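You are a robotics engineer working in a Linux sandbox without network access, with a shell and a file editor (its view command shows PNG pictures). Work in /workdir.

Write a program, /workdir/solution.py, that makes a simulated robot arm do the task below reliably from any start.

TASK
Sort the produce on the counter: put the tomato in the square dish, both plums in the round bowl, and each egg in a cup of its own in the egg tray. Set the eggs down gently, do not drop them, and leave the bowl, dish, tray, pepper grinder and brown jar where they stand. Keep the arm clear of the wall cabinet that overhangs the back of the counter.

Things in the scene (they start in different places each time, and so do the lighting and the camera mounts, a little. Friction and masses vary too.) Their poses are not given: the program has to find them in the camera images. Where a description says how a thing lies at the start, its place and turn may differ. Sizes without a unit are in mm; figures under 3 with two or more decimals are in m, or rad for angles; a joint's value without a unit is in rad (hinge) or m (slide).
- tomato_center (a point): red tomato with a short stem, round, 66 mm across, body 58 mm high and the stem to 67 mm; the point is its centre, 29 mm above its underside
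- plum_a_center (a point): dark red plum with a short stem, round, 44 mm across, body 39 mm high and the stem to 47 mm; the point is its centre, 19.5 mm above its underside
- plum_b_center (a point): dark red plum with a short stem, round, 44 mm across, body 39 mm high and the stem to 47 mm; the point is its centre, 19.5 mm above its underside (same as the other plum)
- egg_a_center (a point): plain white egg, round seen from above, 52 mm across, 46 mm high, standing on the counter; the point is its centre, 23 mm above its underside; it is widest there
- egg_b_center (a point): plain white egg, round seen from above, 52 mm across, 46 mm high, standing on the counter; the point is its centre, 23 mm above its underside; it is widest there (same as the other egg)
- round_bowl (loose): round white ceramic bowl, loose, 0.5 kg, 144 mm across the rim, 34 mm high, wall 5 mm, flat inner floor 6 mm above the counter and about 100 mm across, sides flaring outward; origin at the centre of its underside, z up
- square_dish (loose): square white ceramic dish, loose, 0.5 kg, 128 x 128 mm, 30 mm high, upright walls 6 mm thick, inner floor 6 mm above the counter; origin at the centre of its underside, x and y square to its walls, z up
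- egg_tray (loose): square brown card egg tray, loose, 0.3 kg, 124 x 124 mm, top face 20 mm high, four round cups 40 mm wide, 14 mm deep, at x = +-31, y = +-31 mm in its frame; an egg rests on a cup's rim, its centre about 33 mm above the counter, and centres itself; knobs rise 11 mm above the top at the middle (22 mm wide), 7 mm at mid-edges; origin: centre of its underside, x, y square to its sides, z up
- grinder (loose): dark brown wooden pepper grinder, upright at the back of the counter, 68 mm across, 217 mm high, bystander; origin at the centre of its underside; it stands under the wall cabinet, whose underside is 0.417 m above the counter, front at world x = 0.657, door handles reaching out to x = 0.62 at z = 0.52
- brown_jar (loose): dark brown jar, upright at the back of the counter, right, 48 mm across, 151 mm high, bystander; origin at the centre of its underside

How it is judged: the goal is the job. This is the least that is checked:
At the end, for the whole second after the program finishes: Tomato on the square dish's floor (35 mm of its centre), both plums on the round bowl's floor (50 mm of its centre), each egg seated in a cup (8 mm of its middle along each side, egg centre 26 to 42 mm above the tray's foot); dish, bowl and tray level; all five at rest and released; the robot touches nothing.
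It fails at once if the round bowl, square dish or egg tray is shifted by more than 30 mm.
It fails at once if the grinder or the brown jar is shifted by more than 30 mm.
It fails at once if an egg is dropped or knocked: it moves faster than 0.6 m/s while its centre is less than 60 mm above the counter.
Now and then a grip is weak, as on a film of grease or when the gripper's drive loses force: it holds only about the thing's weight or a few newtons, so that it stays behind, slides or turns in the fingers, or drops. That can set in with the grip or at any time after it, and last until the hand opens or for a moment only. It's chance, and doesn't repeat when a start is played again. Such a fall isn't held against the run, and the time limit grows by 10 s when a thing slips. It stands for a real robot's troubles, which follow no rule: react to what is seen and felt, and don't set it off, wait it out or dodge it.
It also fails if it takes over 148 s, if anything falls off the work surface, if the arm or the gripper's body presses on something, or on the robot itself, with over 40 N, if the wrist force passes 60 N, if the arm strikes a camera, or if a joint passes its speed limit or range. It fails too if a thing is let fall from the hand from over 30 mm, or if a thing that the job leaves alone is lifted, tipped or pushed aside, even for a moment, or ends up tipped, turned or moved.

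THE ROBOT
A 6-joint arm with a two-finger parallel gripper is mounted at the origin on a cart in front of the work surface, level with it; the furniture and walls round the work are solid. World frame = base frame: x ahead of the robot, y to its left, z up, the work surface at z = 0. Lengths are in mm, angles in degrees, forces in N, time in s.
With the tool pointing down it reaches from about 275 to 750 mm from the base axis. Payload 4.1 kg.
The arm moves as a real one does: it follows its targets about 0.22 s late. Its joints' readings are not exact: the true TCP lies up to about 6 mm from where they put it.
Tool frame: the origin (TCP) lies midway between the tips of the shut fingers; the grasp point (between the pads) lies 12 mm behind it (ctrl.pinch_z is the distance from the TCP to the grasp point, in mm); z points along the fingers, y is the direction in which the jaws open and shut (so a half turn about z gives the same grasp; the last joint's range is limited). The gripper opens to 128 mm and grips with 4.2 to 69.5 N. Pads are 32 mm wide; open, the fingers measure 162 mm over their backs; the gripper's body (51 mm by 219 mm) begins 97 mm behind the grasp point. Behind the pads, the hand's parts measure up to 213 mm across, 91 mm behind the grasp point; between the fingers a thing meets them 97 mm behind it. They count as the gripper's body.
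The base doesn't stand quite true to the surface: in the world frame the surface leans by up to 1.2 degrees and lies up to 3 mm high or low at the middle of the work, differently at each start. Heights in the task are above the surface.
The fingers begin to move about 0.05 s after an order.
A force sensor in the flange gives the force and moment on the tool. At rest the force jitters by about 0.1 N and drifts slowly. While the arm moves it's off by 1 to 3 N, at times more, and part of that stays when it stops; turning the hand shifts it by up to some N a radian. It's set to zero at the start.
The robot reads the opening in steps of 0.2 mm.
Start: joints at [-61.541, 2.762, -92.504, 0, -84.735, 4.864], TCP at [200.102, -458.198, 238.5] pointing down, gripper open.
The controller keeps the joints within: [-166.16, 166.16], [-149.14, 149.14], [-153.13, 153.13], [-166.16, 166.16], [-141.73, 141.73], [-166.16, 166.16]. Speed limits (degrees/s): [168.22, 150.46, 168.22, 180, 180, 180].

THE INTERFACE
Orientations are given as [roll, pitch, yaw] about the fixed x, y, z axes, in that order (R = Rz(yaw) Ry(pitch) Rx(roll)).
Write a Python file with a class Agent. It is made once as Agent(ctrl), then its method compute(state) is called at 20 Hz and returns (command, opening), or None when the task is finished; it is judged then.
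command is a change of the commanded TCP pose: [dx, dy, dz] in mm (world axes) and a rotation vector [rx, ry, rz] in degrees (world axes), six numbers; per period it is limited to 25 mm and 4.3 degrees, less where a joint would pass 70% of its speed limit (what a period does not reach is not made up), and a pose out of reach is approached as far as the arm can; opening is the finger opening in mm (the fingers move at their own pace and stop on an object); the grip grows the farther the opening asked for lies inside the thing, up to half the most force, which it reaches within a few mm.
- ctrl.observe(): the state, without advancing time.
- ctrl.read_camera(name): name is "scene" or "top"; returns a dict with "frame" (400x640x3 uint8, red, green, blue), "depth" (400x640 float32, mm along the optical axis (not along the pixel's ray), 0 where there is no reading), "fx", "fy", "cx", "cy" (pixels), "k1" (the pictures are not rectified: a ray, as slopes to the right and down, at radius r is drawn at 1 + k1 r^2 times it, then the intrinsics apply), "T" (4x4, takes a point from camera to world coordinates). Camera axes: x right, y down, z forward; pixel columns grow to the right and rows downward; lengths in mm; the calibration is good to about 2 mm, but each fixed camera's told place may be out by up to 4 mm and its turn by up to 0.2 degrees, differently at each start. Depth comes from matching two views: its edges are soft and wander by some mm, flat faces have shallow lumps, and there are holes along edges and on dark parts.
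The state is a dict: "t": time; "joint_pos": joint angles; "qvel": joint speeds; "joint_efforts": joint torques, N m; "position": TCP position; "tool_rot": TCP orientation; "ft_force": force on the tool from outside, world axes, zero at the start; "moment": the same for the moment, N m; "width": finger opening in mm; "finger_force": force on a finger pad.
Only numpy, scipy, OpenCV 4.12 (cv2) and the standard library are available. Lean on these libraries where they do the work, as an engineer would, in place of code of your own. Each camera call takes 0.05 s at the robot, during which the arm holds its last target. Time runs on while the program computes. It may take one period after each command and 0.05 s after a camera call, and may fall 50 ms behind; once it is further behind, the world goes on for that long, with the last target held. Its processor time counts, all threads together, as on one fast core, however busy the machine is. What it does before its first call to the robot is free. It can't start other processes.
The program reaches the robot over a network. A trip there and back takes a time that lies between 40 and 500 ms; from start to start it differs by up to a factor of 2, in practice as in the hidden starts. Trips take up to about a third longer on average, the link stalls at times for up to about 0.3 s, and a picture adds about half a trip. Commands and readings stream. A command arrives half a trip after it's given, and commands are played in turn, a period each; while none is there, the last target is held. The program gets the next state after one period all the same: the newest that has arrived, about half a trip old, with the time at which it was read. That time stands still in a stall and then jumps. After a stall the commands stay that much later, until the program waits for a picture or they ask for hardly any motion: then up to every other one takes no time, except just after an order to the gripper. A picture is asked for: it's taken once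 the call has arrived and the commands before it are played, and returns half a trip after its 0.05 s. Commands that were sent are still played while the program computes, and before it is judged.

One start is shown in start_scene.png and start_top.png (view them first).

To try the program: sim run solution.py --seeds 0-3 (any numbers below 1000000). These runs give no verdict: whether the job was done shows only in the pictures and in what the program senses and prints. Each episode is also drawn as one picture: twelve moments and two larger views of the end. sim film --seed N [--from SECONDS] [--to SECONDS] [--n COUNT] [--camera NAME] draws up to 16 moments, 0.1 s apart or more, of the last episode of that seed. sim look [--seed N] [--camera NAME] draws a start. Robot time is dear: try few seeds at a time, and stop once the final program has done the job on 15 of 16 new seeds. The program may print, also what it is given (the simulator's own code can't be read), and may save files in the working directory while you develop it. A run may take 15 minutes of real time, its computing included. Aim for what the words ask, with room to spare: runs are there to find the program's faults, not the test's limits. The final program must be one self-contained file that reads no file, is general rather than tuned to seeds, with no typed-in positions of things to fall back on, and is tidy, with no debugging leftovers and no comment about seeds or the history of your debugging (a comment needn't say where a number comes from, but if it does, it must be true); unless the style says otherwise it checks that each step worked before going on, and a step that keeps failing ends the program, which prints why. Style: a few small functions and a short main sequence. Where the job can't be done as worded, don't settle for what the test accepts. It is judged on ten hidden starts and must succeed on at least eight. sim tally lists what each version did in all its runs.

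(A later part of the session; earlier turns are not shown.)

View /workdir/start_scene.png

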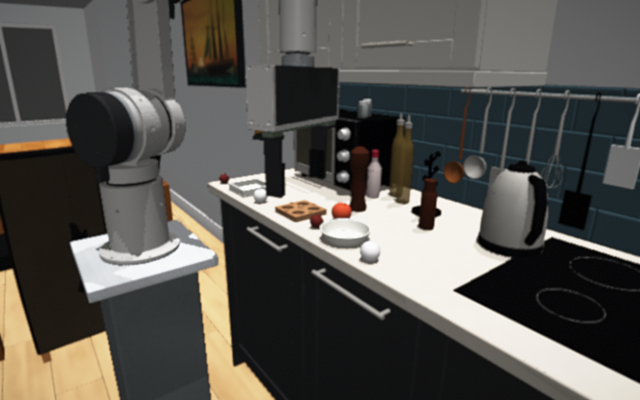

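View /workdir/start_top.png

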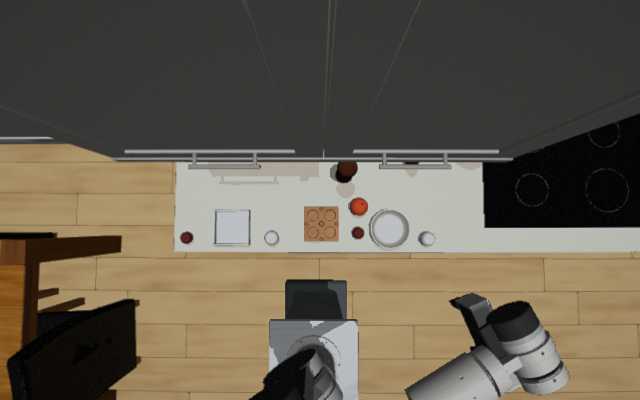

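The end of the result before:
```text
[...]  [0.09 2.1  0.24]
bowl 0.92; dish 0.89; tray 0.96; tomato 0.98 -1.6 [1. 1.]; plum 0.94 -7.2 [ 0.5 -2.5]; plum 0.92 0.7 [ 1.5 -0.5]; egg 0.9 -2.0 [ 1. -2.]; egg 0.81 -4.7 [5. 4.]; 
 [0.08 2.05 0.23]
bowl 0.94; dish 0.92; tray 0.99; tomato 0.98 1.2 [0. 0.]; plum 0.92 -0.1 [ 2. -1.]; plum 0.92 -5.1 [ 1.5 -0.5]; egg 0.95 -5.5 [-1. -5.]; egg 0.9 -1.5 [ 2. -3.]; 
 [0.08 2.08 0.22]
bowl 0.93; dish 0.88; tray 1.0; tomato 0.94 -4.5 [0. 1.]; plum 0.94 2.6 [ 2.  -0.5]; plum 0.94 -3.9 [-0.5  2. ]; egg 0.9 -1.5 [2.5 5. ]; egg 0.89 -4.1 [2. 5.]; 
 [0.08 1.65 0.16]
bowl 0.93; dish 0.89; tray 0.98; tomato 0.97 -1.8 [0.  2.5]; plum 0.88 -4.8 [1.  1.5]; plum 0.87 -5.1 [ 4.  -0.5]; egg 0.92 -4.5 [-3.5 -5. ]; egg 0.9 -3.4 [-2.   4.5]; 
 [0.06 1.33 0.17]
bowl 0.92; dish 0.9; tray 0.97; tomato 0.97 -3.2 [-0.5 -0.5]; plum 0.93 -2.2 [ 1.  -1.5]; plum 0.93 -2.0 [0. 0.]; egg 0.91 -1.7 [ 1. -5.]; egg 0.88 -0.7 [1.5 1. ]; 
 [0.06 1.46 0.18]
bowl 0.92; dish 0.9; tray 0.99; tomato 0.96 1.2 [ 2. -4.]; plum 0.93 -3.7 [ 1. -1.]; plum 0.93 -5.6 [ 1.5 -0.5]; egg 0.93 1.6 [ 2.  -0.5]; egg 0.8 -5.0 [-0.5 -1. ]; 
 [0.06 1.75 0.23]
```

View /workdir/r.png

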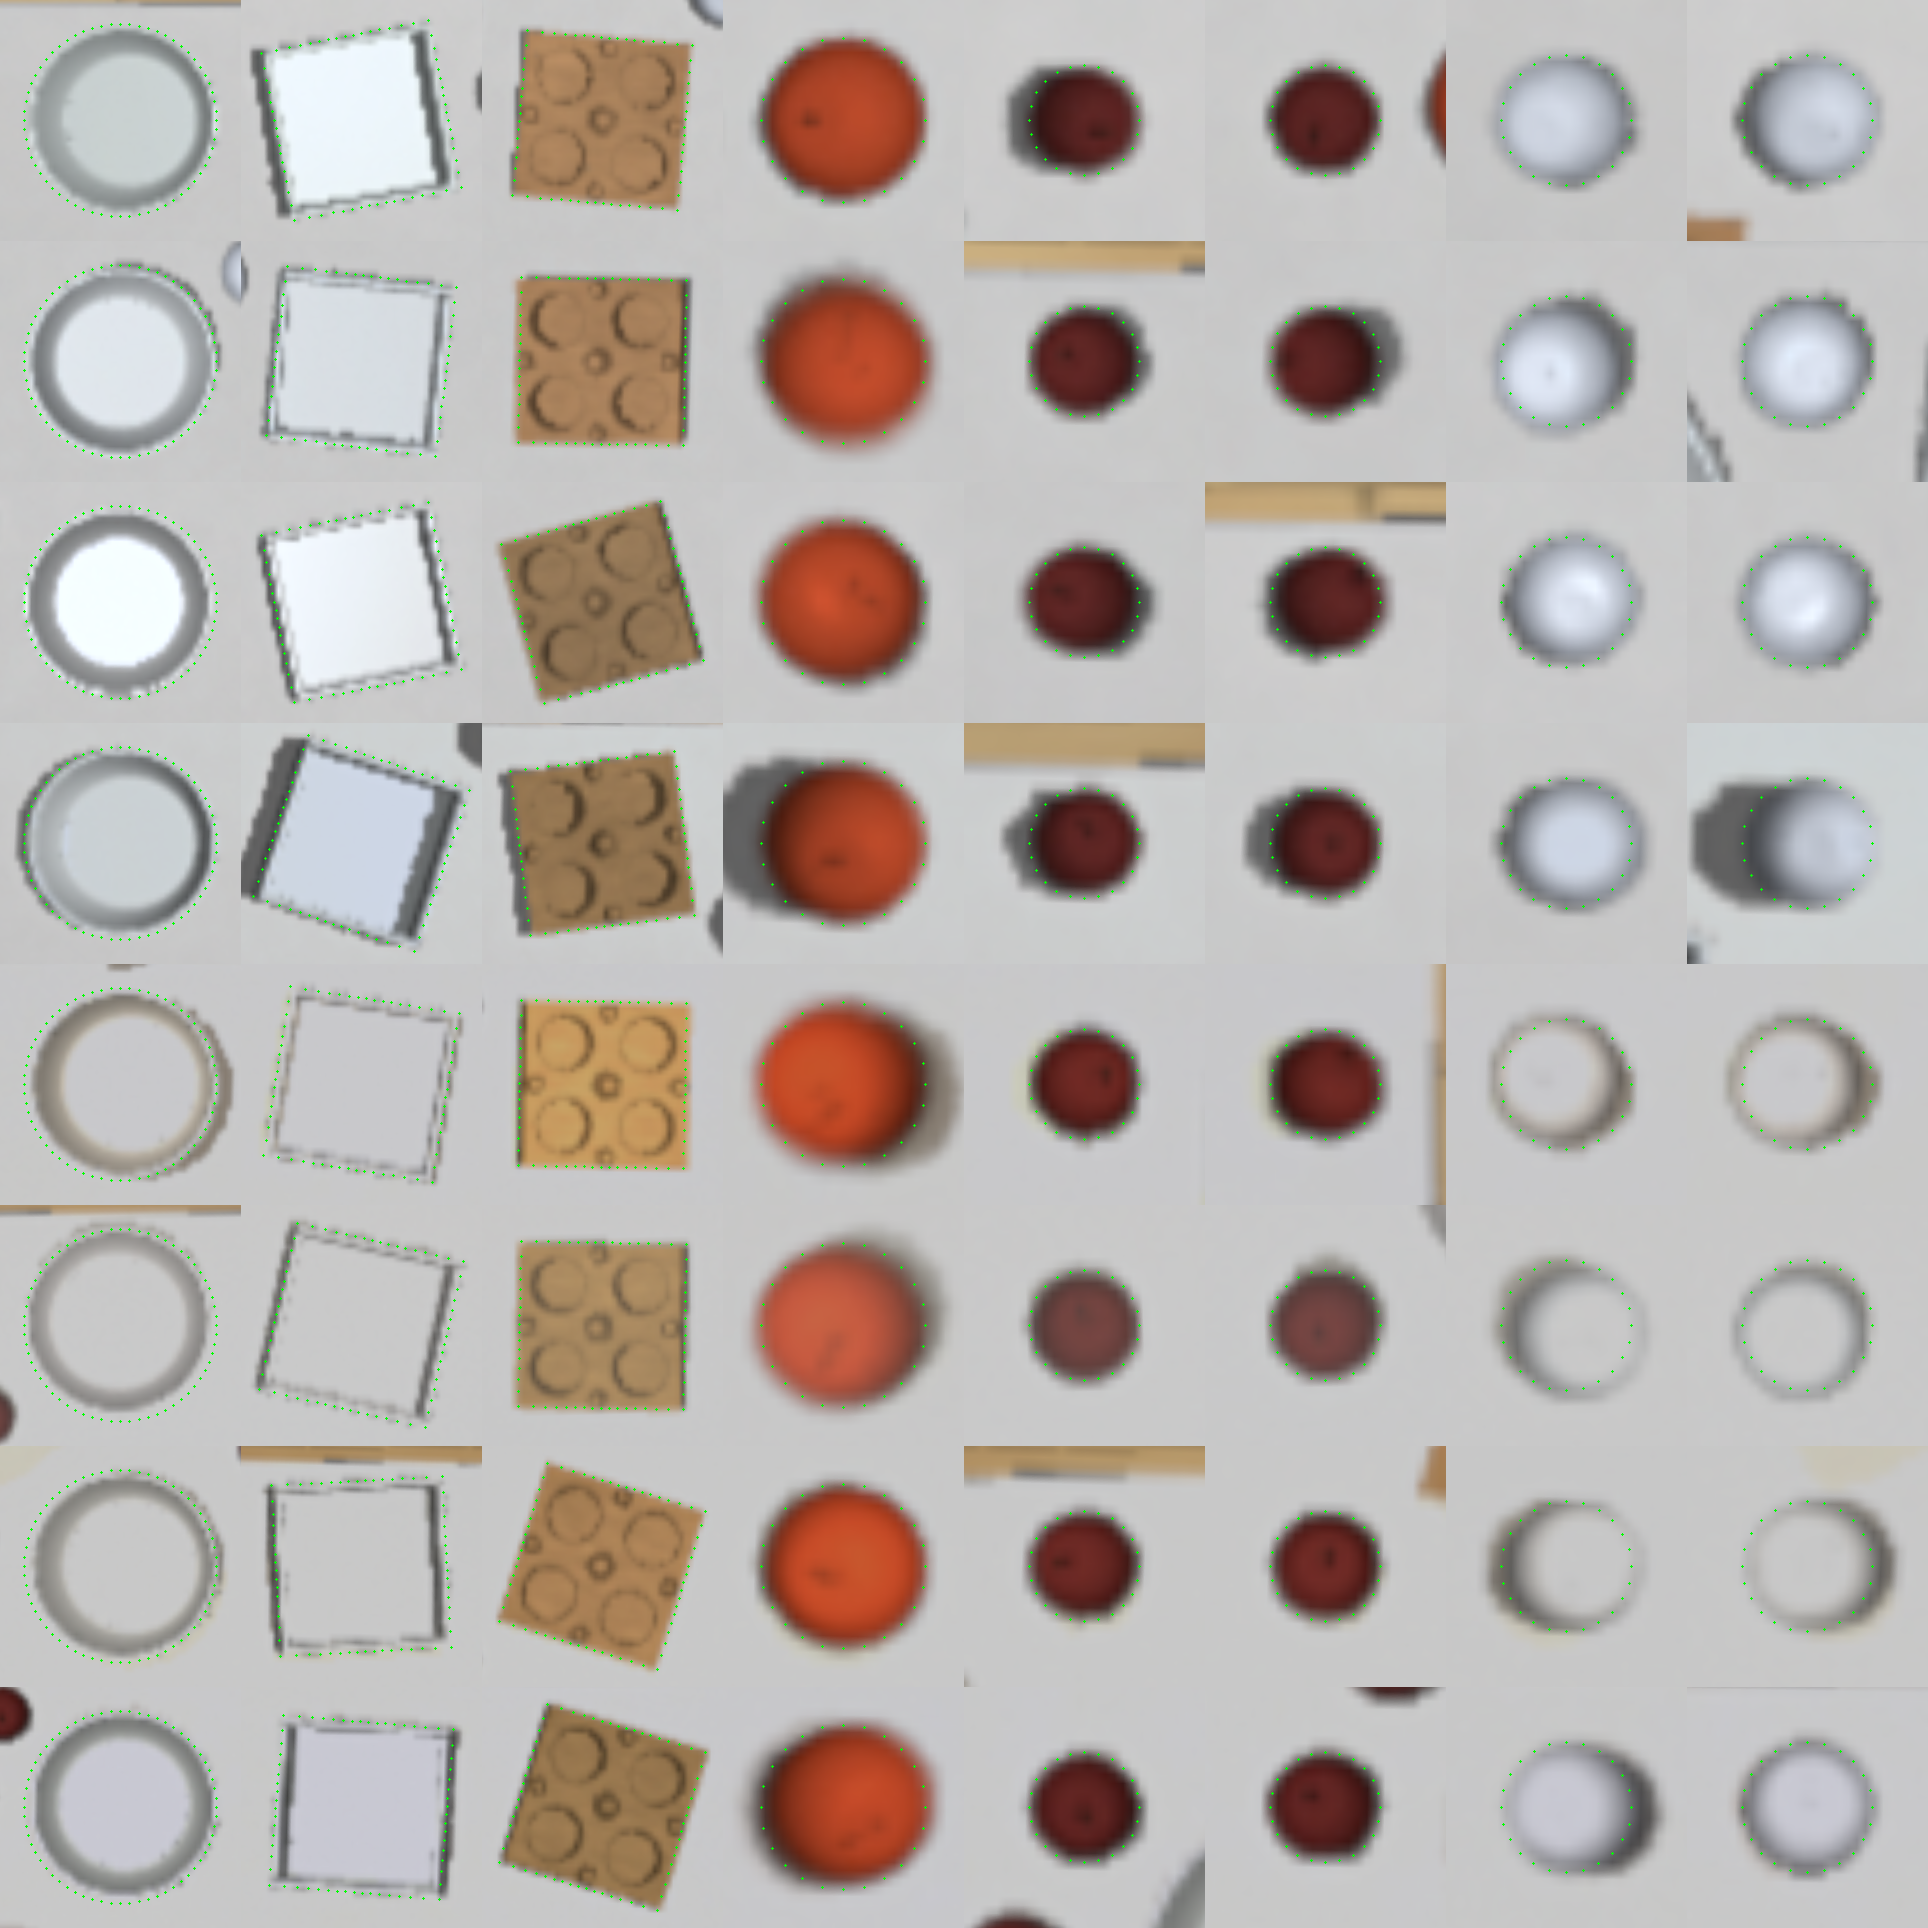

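```bash
cd /workdir; python3 - <<'E'
import re
s=open('p1.py').read()
s=s[:s.index('    def snap')].rstrip()+'\n\n\n'+s[s.index('def fit_plane'):]
s=s.replace("                print(round(level-kind.half_height,1),view.snap(xy, circle(kind.radius), level)-xy, end='; ') #DBG\n","                print(best_match(raised&(distance<50),r<kind.radius-3,r<kind.radius+6)[1]-xy, end='; ') #DBG\n")
s=s.replace("view.snap(xy, circle(kind.radius), level)","xy")
s=s.replace("r < kind.radius - 1, r < kind.radius + 6","np.clip((kind.radius + 3 - r) / 10, 0, 1), r < kind.radius + 6").replace("range(-45, 45, 2)","range(-45, 45, 3)")
open('p1.py','w').write(s)
E
python3 tp.py
```

View /workdir/r.png

```text
bowl 0.93; dish 0.91; tray 0.99; tomato 0.97 [0. 0.]; plum 0.95 [0. 0.]; plum 0.95 [-2. -2.]; egg 0.96 [0. 0.]; egg 0.93 [0. 0.]; 
 [0.07 0.79 0.16]
bowl 0.93; dish 0.9; tray 0.98; tomato 0.96 [0. 2.]; plum 0.95 [ 0. -4.]; plum 0.95 [-4. -2.]; egg 0.96 [0. 0.]; egg 0.93 [0. 0.]; 
 [0.06 0.81 0.17]
bowl 0.92; dish 0.89; tray 0.96; tomato 0.97 [ 0. -2.]; plum 0.95 [ 0. -4.]; plum 0.95 [2. 2.]; egg 0.94 [0. 0.]; egg 0.89 [-2.  0.]; 
 [0.05 0.8  0.14]
bowl 0.94; dish 0.92; tray 0.99; tomato 0.97 [0. 0.]; plum 0.95 [-2.  2.]; plum 0.95 [2. 4.]; egg 0.96 [-2.  0.]; egg 0.94 [ 0. -2.]; 
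 [0.05 0.76 0.14]
bowl 0.93; dish 0.88; tray 1.0; tomato 0.95 [-4. -2.]; plum 0.95 [0. 4.]; plum 0.95 [4. 4.]; egg 0.95 [0. 0.]; egg 0.94 [0. 0.]; 
 [0.05 0.76 0.14]
bowl 0.93; dish 0.89; tray 0.98; tomato 0.96 [-2. -6.]; plum 0.94 [-2.  0.]; plum 0.94 [-2. -2.]; egg 0.95 [0. 0.]; egg 0.94 [-2.  0.]; 
 [0.05 0.8  0.15]
bowl 0.92; dish 0.9; tray 0.97; tomato 0.96 [ 0. -2.]; plum 0.95 [4. 0.]; plum 0.95 [ 2. -2.]; egg 0.94 [0. 0.]; egg 0.94 [0. 0.]; 
 [0.06 0.8  0.15]
bowl 0.92; dish 0.9; tray 0.99; tomato 0.95 [2. 4.]; plum 0.95 [ 0. -4.]; plum 0.95 [  0. -10.]; egg 0.95 [-2. -2.]; egg 0.87 [0. 0.]; 
 [0.06 0.79 0.15]
```

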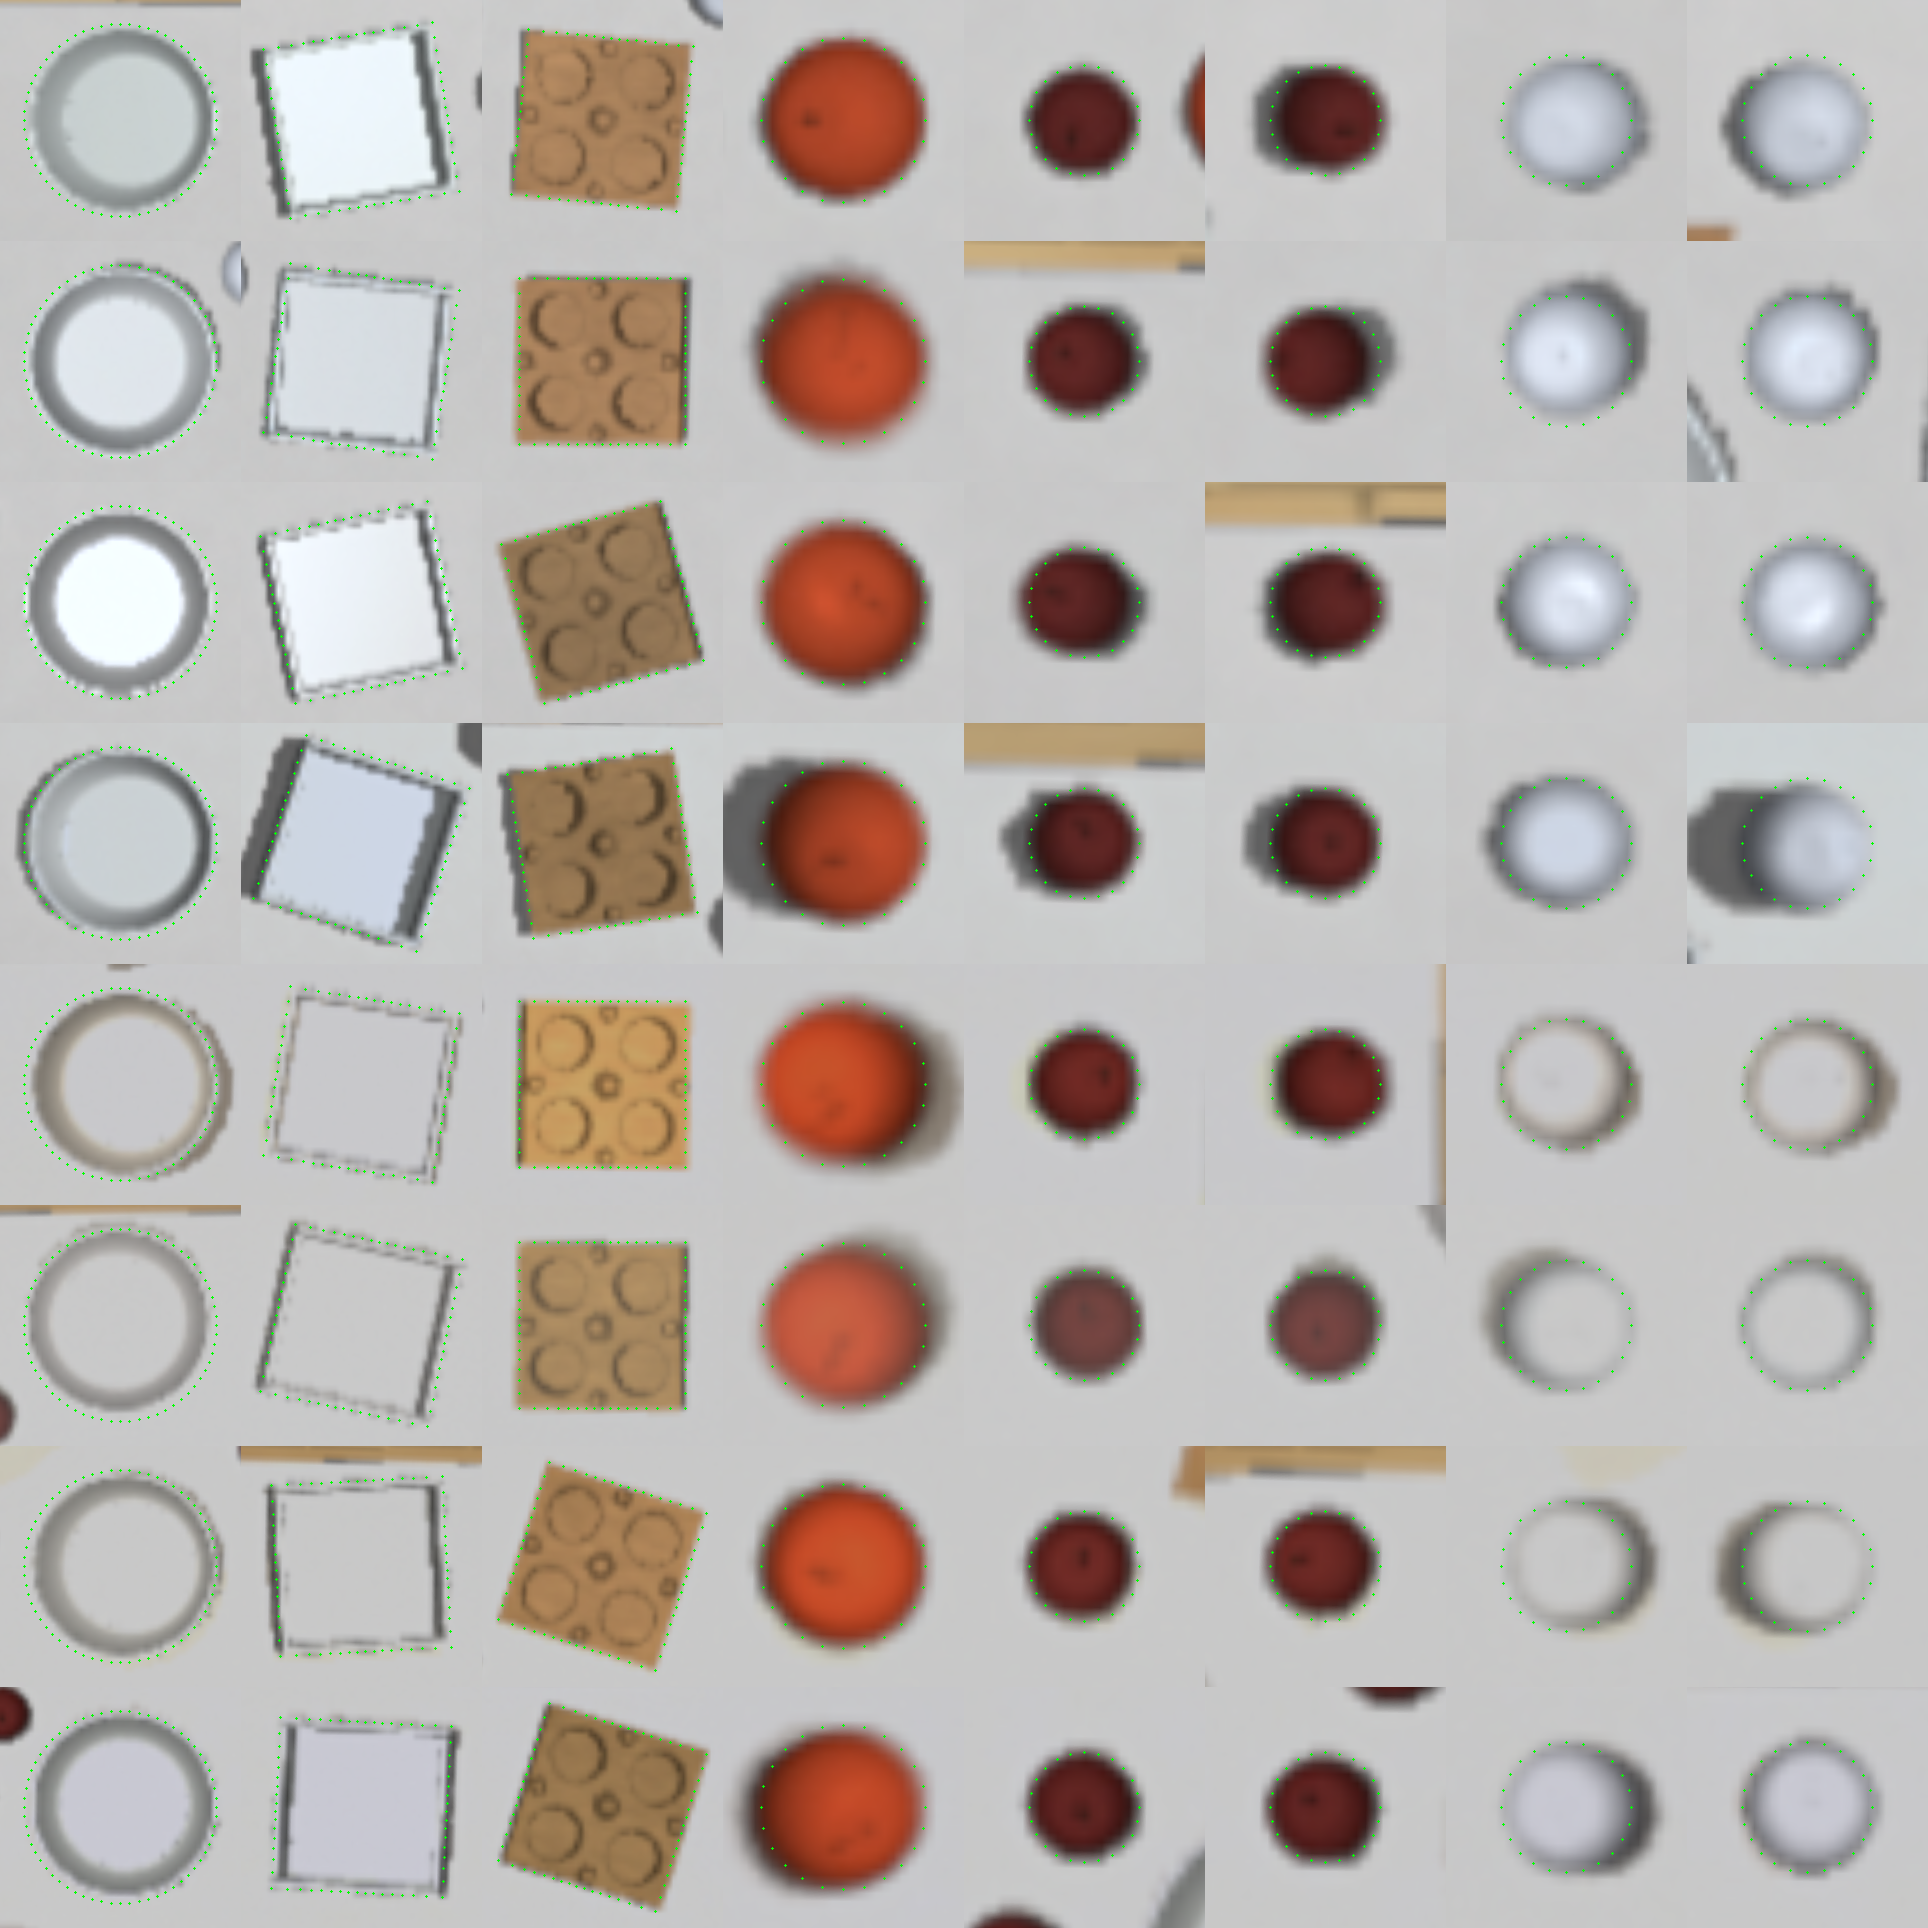

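```bash
cd /workdir; sed -i '/#DBG/d' p1.py; cat > p2.py <<'E'


# ---------------------------------------------------------------- moving

def hand_rotation(pose):
    """Fingers down, the hand leaning just enough to keep the wrist in reach and off the cabinet."""
    xy, bearing = pose[:2], np.arctan2(pose[1], pose[0])
    housing = 48 * np.cos(bearing) + max(-140 * np.sin(bearing), 45 * np.sin(bearing))
    front = np.interp(pose[2], [30, 90], [CABINET_X, HANDLES_X]) - 25
    wrist = xy * min(1, 690 / norm(xy))
    wrist[0] = min(wrist[0], front - housing)
    lean = np.arcsin((xy - wrist) / WRIST_LENGTH)
    return Rotation.from_rotvec([lean[1], -lean[0], 0]) * Rotation.from_euler("xz", [180, pose[3]], degrees=True)


class Arm:
    """Moves the fingertips between poses (x, y, height above the counter, yaw)."""

    def __init__(self, state, plane):
        self.state, self.plane, self.opening = state, plane.copy(), 128
        self.position = np.array(state["position"])
        self.rotation = Rotation.from_euler("xyz", state["tool_rot"], degrees=True)
        self.pose = np.r_[self.position[:2], self.height(), state["tool_rot"][2]]

    def height(self):
        x, y, z = self.state["position"]
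        return z - self.plane @ [x, y, 1]

    def command(self, pose):
        position = pose[:3] + [0, 0, self.plane @ [*pose[:2], 1]]
        rotation = hand_rotation(pose)
        change = np.r_[position - self.position, (rotation * self.rotation.inv()).as_rotvec(degrees=True)]
        self.pose, self.position, self.rotation = pose, position, rotation
        return change, self.opening

    def wait(self, seconds, until=lambda: False):
        """Hold still; tell whether the condition came true in that time."""
        end = self.state["t"] + seconds
        while self.state["t"] < end and not until():
            yield np.zeros(6), self.opening
        return until()

    def move(self, goal, speed, until=lambda: False):
        """Command a straight move with soft ends; tell whether the condition cut it short."""
        start, way = self.pose, goal - self.pose
        cruise = np.ones(1 + int(max(norm(way[:3]) / speed, abs(way[3]) / TURN_SPEED) / PERIOD))
        profile = np.convolve(cruise, np.hanning(4 + speed // 35)[1:-1]).cumsum()
        for share in profile / profile[-1]:
            if until():
                return True
            yield self.command(start + share * way)
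        return False

    def arrived(self):
        return norm(self.state["position"] - self.position) < 1
E
cat > c.py <<'E'
CABINET_X, HANDLES_X, WRIST_LENGTH, TURN_SPEED, PERIOD=657,620,400,60,.05
E
cat p1.py c.py p2.py - > exp.py <<'E'
class Agent:
    def __init__(s,c): s.c=c; s.a=None; s.g=s.run()
    def compute(s,st):
        if s.a: s.a.state=st
        return next(s.g,None)
    def run(s):
        v=View(s.c,4); it=find_produce(v); a=s.a=Arm(s.c.observe(),v.plane); print(v.plane)
        def log(): st=a.state; print('%.2f cmd %.1f h %.1f'%(st['t'],a.pose[2],a.height()),st['ft_force'].round(1),round(st['width'],1),round(st['finger_force'],1)); return False
        h=v.maps()[0]; free=ndimage.distance_transform_edt(h<10)*2*((GRID[...,0]>430)&(GRID[...,0]<560))
        a.opening=10
        for n,y in enumerate((-450,-100,130,420)):
            xy=GRID.reshape(-1,2)[(free*(abs(GRID[...,1]-y)<50)).argmax()]
            if (free*(abs(GRID[...,1]-y)<50)).max()<40: continue
            yield from a.move(np.r_[xy,100,0],350); t=a.state['t']
            ok=yield from a.wait(2,a.arrived); print('arr',ok,a.state['t']-t,a.state['position']-a.position)
            yield from a.move(np.r_[xy,16,0],150); yield from a.wait(2,a.arrived); yield from a.wait(.2)
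            f=a.state['ft_force'][2]
            yield from a.move(np.r_[xy,-14,0],8,lambda:(n==0 and log()) or a.state['ft_force'][2]-f>3)
            print('TOUCH',xy,a.height())
            yield from a.move(np.r_[xy,100,0],150,lambda:n==0 and log())
        p=it[1].centre; a.opening=74
        for yaw in (0,):
            yield from a.move(np.r_[p[:2],100,85],350); yield from a.wait(2,a.arrived)
            yield from a.move(np.r_[p[:2],13,85],100); yield from a.wait(2,a.arrived)
            a.opening=36; yield from a.wait(1,log)
            a.opening=54; yield from a.wait(.7,log)
            yield from a.move(np.r_[p[:2],100,85],100)
E
sim run exp.py --seeds 0-1 >exp.log; head -130 exp.log; tail -n +131 exp.log | grep -E "seed|peaks|TOUCH|arr|pic"
```

```text
seed 0: ran (39.32 s, 0.09 s of it while the program computed)
  peaks (forces smoothed over 0.04 s; joint_speed as a share of its limit): {'wrist_N': 44.69, 'joint_speed': 0.48}
  printed:
    [3.60962724e-04 1.12984628e-02 3.03005374e+00]
    arr True 0.75 [-0.1608593  -0.25136575  0.6312121 ]
    5.03 cmd 16.0 h 16.4 [-7.7 -2.9 -0.1] 10.0 0.0
    5.07 cmd 15.8 h 16.3 [-7.6 -3.1 -0.1] 10.0 0.0
    5.12 cmd 15.4 h 16.2 [-8.  -3.  -0.1] 10.0 0.0
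    5.17 cmd 15.0 h 16.2 [-7.8 -3.4  0. ] 10.0 0.0
    5.22 cmd 14.6 h 16.2 [-7.6 -3.1  0.2] 10.0 0.0
    5.27 cmd 14.2 h 16.2 [-7.4 -3.2  0.1] 10.0 0.0
    5.33 cmd 13.8 h 16.1 [-7.4 -3.  -0.1] 10.0 0.0
    5.38 cmd 13.4 h 15.8 [-7.6 -2.8  0.1] 10.0 0.0
    5.42 cmd 13.0 h 15.6 [-7.6 -2.9 -0.2] 10.0 0.0
    5.47 cmd 12.6 h 15.2 [-7.6 -3.   0.2] 10.0 0.0
    5.52 cmd 12.2 h 14.8 [-7.8 -3.3  0.3] 10.0 0.0
    5.56 cmd 11.9 h 14.4 [-7.3 -3.1  0.3] 10.0 0.0
    5.62 cmd 11.5 h 13.9 [-7.7 -2.9  0.3] 10.0 0.0
    5.67 cmd 11.1 h 13.5 [-7.4 -3.   0.4] 10.0 0.0
    5.72 cmd 10.7 h 13.1 [-7.4 -3.  -0.1] 10.0 0.0
    5.78 cmd 10.3 h 12.7 [-7.4 -3.1  0.5] 10.0 0.0
    5.83 cmd 9.9 h 12.3 [-7.4 -3.1  0.1] 10.0 0.0
    5.87 cmd 9.5 h 12.0 [-7.4 -3.   0.3] 10.0 0.0
    5.92 cmd 9.1 h 11.6 [-7.1 -3.   0.4] 10.0 0.0
    5.96 cmd 8.7 h 11.3 [-7.4 -2.8 -0.1] 10.0 0.0
    6.02 cmd 8.3 h 10.9 [-7.5 -2.7  0.2] 10.0 0.0
    6.07 cmd 7.9 h 10.5 [-7.4 -2.8  0.4] 10.0 0.0
    6.12 cmd 7.5 h 10.1 [-7.5 -2.8 -0.1] 10.0 0.0
    6.17 cmd 7.1 h 9.7 [-7.7 -2.8  0.3] 10.0 0.0
    6.22 cmd 6.7 h 9.3 [-7.5 -3.2  0.1] 10.0 0.0
    6.26 cmd 6.3 h 9.0 [-7.5 -3.   0.1] 10.0 0.0
    6.33 cmd 5.9 h 8.4 [-7.5 -3.2  0.3] 10.0 0.0
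    6.37 cmd 5.5 h 8.1 [-7.5 -3.   0.1] 10.0 0.0
    6.41 cmd 5.1 h 7.8 [-7.3 -2.8  0.1] 10.0 0.0
    6.47 cmd 4.8 h 7.3 [-7.6 -2.5  0.5] 10.0 0.0
    6.53 cmd 4.4 h 6.9 [-7.6 -3.1 -0. ] 10.0 0.0
    6.56 cmd 4.0 h 6.6 [-7.6 -3.3 -0. ] 10.0 0.0
    6.62 cmd 3.6 h 6.1 [-7.8 -2.9  0.3] 10.0 0.0
    6.67 cmd 3.2 h 5.8 [-7.3 -3.   0.1] 10.0 0.0
    6.72 cmd 2.8 h 5.4 [-7.6 -3.   0.3] 10.0 0.0
    6.78 cmd 2.4 h 4.9 [-7.5 -3.   0.2] 10.0 0.0
    6.83 cmd 2.0 h 4.5 [-7.3 -2.8  0.3] 10.0 0.0
    6.88 cmd 1.6 h 4.1 [-7.6 -3.   0.2] 10.0 0.0
    6.92 cmd 1.2 h 3.8 [-7.8 -2.9  0.3] 10.0 0.0
    6.96 cmd 0.8 h 3.5 [-7.7 -2.8  0.2] 10.0 0.0
    7.02 cmd 0.4 h 3.0 [-7.7 -2.8  0.2] 10.0 0.0
    7.08 cmd 0.0 h 2.5 [-7.5 -2.9  0.2] 10.0 0.0
    7.12 cmd -0.4 h 2.1 [-7.8 -3.   0.4] 10.0 0.0
    7.17 cmd -0.8 h 1.8 [-7.5 -2.6  0.6] 10.0 0.0
    7.22 cmd -1.2 h 1.3 [-7.5 -2.7  0.3] 10.0 0.0
    7.27 cmd -1.6 h 1.0 [-7.9 -2.4  3.3] 10.0 2.0
    TOUCH [ 432. -440.] 1.0245618188748844
    7.27 cmd -1.6 h 1.0 [-7.9 -2.4  3.3] 10.0 2.0
    7.32 cmd -1.2 h 1.0 [-9.3 -0.6 18.2] 10.0 9.0
    7.37 cmd 0.5 h 1.0 [-10.    0.   17.9] 10.0 8.9
    7.42 cmd 4.1 h 0.9 [-10.5   0.2  19.4] 10.0 9.8
    7.47 cmd 9.7 h 0.9 [-10.6   0.6  23.2] 10.0 11.6
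    7.53 cmd 16.6 h 0.9 [-11.1   0.7  22.5] 10.0 11.2
    7.58 cmd 23.8 h 1.0 [-9.5 -0.9 13.8] 10.0 6.9
    7.62 cmd 31.1 h 1.3 [-7.2 -3.  -1.1] 10.0 0.0
    7.67 cmd 38.3 h 2.2 [-7.4 -2.8 -1.6] 10.0 0.0
    7.72 cmd 45.6 h 4.8 [-7.4 -2.4 -1.5] 10.0 0.0
    7.78 cmd 52.8 h 10.4 [-7.8 -2.4 -1.3] 10.0 0.0
    7.82 cmd 60.1 h 15.8 [-7.4 -2.3 -1.2] 10.0 0.0
    7.86 cmd 67.4 h 22.1 [-7.  -2.9 -0.1] 10.0 0.0
    7.92 cmd 74.6 h 33.0 [-7.6 -2.1  0.3] 10.0 0.0
    7.97 cmd 81.9 h 39.8 [-7.5 -3.1 -0.1] 10.0 0.0
    8.03 cmd 88.7 h 48.8 [-7.4 -3.  -0.8] 10.0 0.0
    8.07 cmd 94.3 h 56.1 [-7.2 -2.2 -0.5] 10.0 0.0
    8.12 cmd 98.0 h 62.9 [-8.  -2.9 -0. ] 10.0 0.0
    8.17 cmd 99.6 h 68.5 [-8.2 -3.  -0.2] 10.0 0.0
    arr True 0.6082999999999998 [-0.02566693 -0.95392222  0.16605705]
    TOUCH [432. -52.] 1.2704704457734701
    arr True 0.6999999999999993 [-0.07826958 -0.66357817  0.5603155 ]
    TOUCH [552. 142.] 0.8915045005757927
    arr True 0.9167000000000023 [ 0.39294765 -0.62226337  0.52777733]
    TOUCH [432. 468.] 0.9570162241445477
    35.17 cmd 13.0 h 13.3 [ -6.  -12.6  -0. ] 74.0 0.0
    35.22 cmd 13.0 h 13.3 [ -6.2 -12.7  -0.2] 74.0 0.0
    35.27 cmd 13.0 h 13.3 [ -6.3 -12.7   0. ] 74.0 0.0
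    35.31 cmd 13.0 h 13.3 [ -6.6 -12.6   0.3] 74.0 0.0
    35.37 cmd 13.0 h 13.3 [ -6.  -12.5   0.3] 69.4 0.0
    35.42 cmd 13.0 h 13.3 [ -6.2 -12.7  -0. ] 60.8 0.0
    35.46 cmd 13.0 h 13.3 [ -6.3 -12.5   0.2] 52.6 0.0
    35.52 cmd 13.0 h 13.3 [ -6.3 -12.7   0.1] 41.9 3.5
    35.58 cmd 13.0 h 13.3 [ -6.2 -12.7   0.2] 40.9 34.8
    35.61 cmd 13.0 h 13.3 [ -6.  -12.9  -0. ] 40.9 34.8
    35.67 cmd 13.0 h 13.3 [ -6.1 -12.8   0.4] 40.9 34.7
    35.71 cmd 13.0 h 13.3 [ -6.1 -13.   -0. ] 40.9 34.8
    35.77 cmd 13.0 h 13.3 [ -6.  -12.6   0. ] 40.9 34.8
    35.83 cmd 13.0 h 13.3 [ -6.2 -12.6  -0.1] 40.9 34.7
    35.88 cmd 13.0 h 13.3 [ -6.1 -12.9  -0.1] 40.9 34.7
    35.92 cmd 13.0 h 13.3 [ -6.1 -12.8   0.3] 40.9 34.7
    35.97 cmd 13.0 h 13.3 [ -5.9 -12.8   0.7] 40.9 34.8
    36.02 cmd 13.0 h 13.3 [ -6.1 -13.    0.9] 40.9 34.7
    36.07 cmd 13.0 h 13.3 [ -5.7 -12.7   0.7] 40.9 34.7
    36.12 cmd 13.0 h 13.3 [ -5.8 -13.    0.6] 40.9 34.7
    36.17 cmd 13.0 h 13.3 [ -5.7 -12.9   0.9] 40.9 34.8
    36.17 cmd 13.0 h 13.3 [ -5.7 -12.9   0.9] 40.9 34.8
    36.21 cmd 13.0 h 13.3 [ -5.9 -13.1   0.7] 40.9 34.7
    36.27 cmd 13.0 h 13.3 [ -5.9 -12.8   1. ] 40.9 34.7
    36.32 cmd 13.0 h 13.3 [ -5.8 -12.7   0.8] 40.9 34.7
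    36.37 cmd 13.0 h 13.3 [ -5.9 -12.7   0.1] 45.6 0.0
    36.42 cmd 13.0 h 13.2 [ -6.3 -12.8   0.2] 51.5 0.0
    36.48 cmd 13.0 h 13.2 [ -5.8 -12.7   0.1] 53.2 0.0
    36.52 cmd 13.0 h 13.2 [ -5.9 -12.9  -0. ] 53.6 0.0
    36.57 cmd 13.0 h 13.2 [ -6.2 -12.6   0.1] 53.9 0.0
    36.62 cmd 13.0 h 13.2 [ -6.3 -12.6   0.2] 53.9 0.0
    36.67 cmd 13.0 h 13.2 [ -6.1 -12.7  -0.1] 53.9 0.0
    36.73 cmd 13.0 h 13.2 [ -6.1 -12.8   0. ] 53.9 0.0
    36.76 cmd 13.0 h 13.2 [ -5.9 -12.7   0.3] 53.9 0.0
    36.83 cmd 13.0 h 13.2 [ -5.9 -12.5   0.1] 53.9 0.0
    36.87 cmd 13.0 h 13.2 [ -6.3 -12.8  -0. ] 53.9 0.0
seed 1: ran (30.19 s, 0.07 s of it while the program computed)
  peaks (forces smoothed over 0.04 s; joint_speed as a share of its limit): {'wrist_N': 38.02, 'joint_speed': 0.57}
  printed:
    [-1.99045407e-02  1.58562796e-03  1.04545597e+01]
    arr True 0.3999999999999999 [-0.40885892  0.31623461 -0.24491108]
    4.59 cmd 16.0 h 16.1 [1.1 5.6 0.4] 10.0 0.0
    4.64 cmd 15.8 h 16.2 [1.1 5.5 0.7] 10.0 0.0
    4.69 cmd 15.4 h 16.2 [1.  5.4 0.5] 10.0 0.0
    4.74 cmd 15.0 h 16.2 [1.4 5.4 0.5] 10.0 0.0
    4.79 cmd 14.6 h 16.2 [1.  5.6 0.7] 10.0 0.0
    4.84 cmd 14.2 h 16.2 [1.2 5.4 0.6] 10.0 0.0
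    4.89 cmd 13.8 h 16.2 [1.1 5.8 0.6] 10.0 0.0
    4.93 cmd 13.4 h 16.1 [1.  5.6 0.7] 10.0 0.0
    4.99 cmd 13.0 h 15.8 [0.9 5.2 0.8] 10.0 0.0
    5.04 cmd 12.6 h 15.6 [1.  5.6 1. ] 10.0 0.0
    5.09 cmd 12.2 h 15.2 [1.  5.5 1. ] 10.0 0.0
    5.14 cmd 11.9 h 14.9 [1.4 5.4 1. ] 10.0 0.0
    TOUCH [ 558. -498.] 7.569080048431615
    arr True 0.6500000000000004 [-0.32775818 -0.72116278 -0.5064823 ]
    TOUCH [482. -74.] 2.4100816339648596
    arr True 0.6499999999999986 [ 0.21766521 -0.72764161  0.55120939]
    TOUCH [432. 376.] 0.9472716604961704
seed 0 drawn, picture: /workdir/pics/film_10_0.png
seed 1 drawn, picture: /workdir/pics/film_10_1.png
```

```bash
cd /workdir; cat p1.py c.py p2.py - > exp.py <<'E'
class Agent:
    def __init__(s,c): s.c=c; s.a=None; s.g=s.run()
    def compute(s,st):
        if s.a: s.a.state=st
        return next(s.g,None)
    def run(s):
        v=View(s.c,4); it=find_produce(v); a=s.a=Arm(s.c.observe(),v.plane)
        for n in (0,1,2):
            p=it[n].centre; d=2*it[n].kind.radius; a.opening=d+28
            if p[0]>530: continue
            yield from a.move(np.r_[p[:2],100,85],350); yield from a.wait(2,a.arrived)
            yield from a.move(np.r_[p[:2],it[n].kind.half_height-6,85],100); yield from a.wait(2,a.arrived)
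            o=[]
            for k in (6,2,1,0,-1,-2,-3,-4,-5,-6,-10,-4,-3,-2,-1,0,1,10):
                a.opening=d+k; yield from a.wait(.6); o.append('%d:%.1f/%.1f'%(k,a.state['width']-d,a.state['finger_force']))
            print(it[n].kind.name,*o)
            yield from a.move(np.r_[p[:2],100,85],100)
        yield from a.move(np.r_[300,p[1]/2,100,0],300); yield from a.wait(2,a.arrived)
        v=View(s.c,3,v.plane)
        for x in (it,find_produce(v)): print([i.centre.round().tolist() for i in x])
        cv2.imwrite('r.png',cv2.resize(v.cam['frame'][...,::-1],None,fx=2,fy=2))
E
sim run exp.py --seeds 2-2
```

View /workdir/r.png

```text
seed 2: ran (38.13 s, 0.25 s of it while the program computed)
  peaks (forces smoothed over 0.04 s; joint_speed as a share of its limit): {'wrist_N': 2.21, 'joint_speed': 0.35}
  printed:
    plum 6:6.0/0.0 2:1.9/0.0 1:1.0/0.0 0:0.1/0.0 -1:-1.0/0.0 -2:-2.0/1.5 -3:-2.7/10.9 -4:-3.5/26.9 -5:-3.6/34.5 -6:-2.5/1.4 -10:-2.5/1.4 -4:-2.5/1.4 -3:-2.9/5.1 -2:-2.0/0.0 -1:-1.0/0.0 0:0.1/0.0 1:1.0/0.0 10:9.9/0.0
    plum 6:6.0/0.0 2:1.9/0.0 1:1.0/0.0 0:0.1/0.0 -1:-1.0/0.0 -2:-2.0/2.4 -3:-2.7/16.0 -4:-2.0/2.1 -5:-2.0/2.1 -6:-2.0/2.1 -10:-2.0/2.1 -4:-2.0/2.1 -3:-2.7/15.3 -2:-2.0/2.1 -1:-1.0/0.0 0:0.1/0.0 1:1.0/0.0 10:9.9/0.0
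    [[552.0, 152.0, 30.0], [430.0, -162.0, 19.0], [510.0, -174.0, 15.0], [470.0, -472.0, 17.0], [462.0, 446.0, 21.0]]
    [[552.0, 152.0, 29.0], [428.0, -162.0, 19.0], [508.0, -172.0, 16.0], [470.0, -470.0, 19.0], [462.0, 446.0, 21.0]]
seed 2 drawn, picture: /workdir/pics/film_11_2.png
1 run
```

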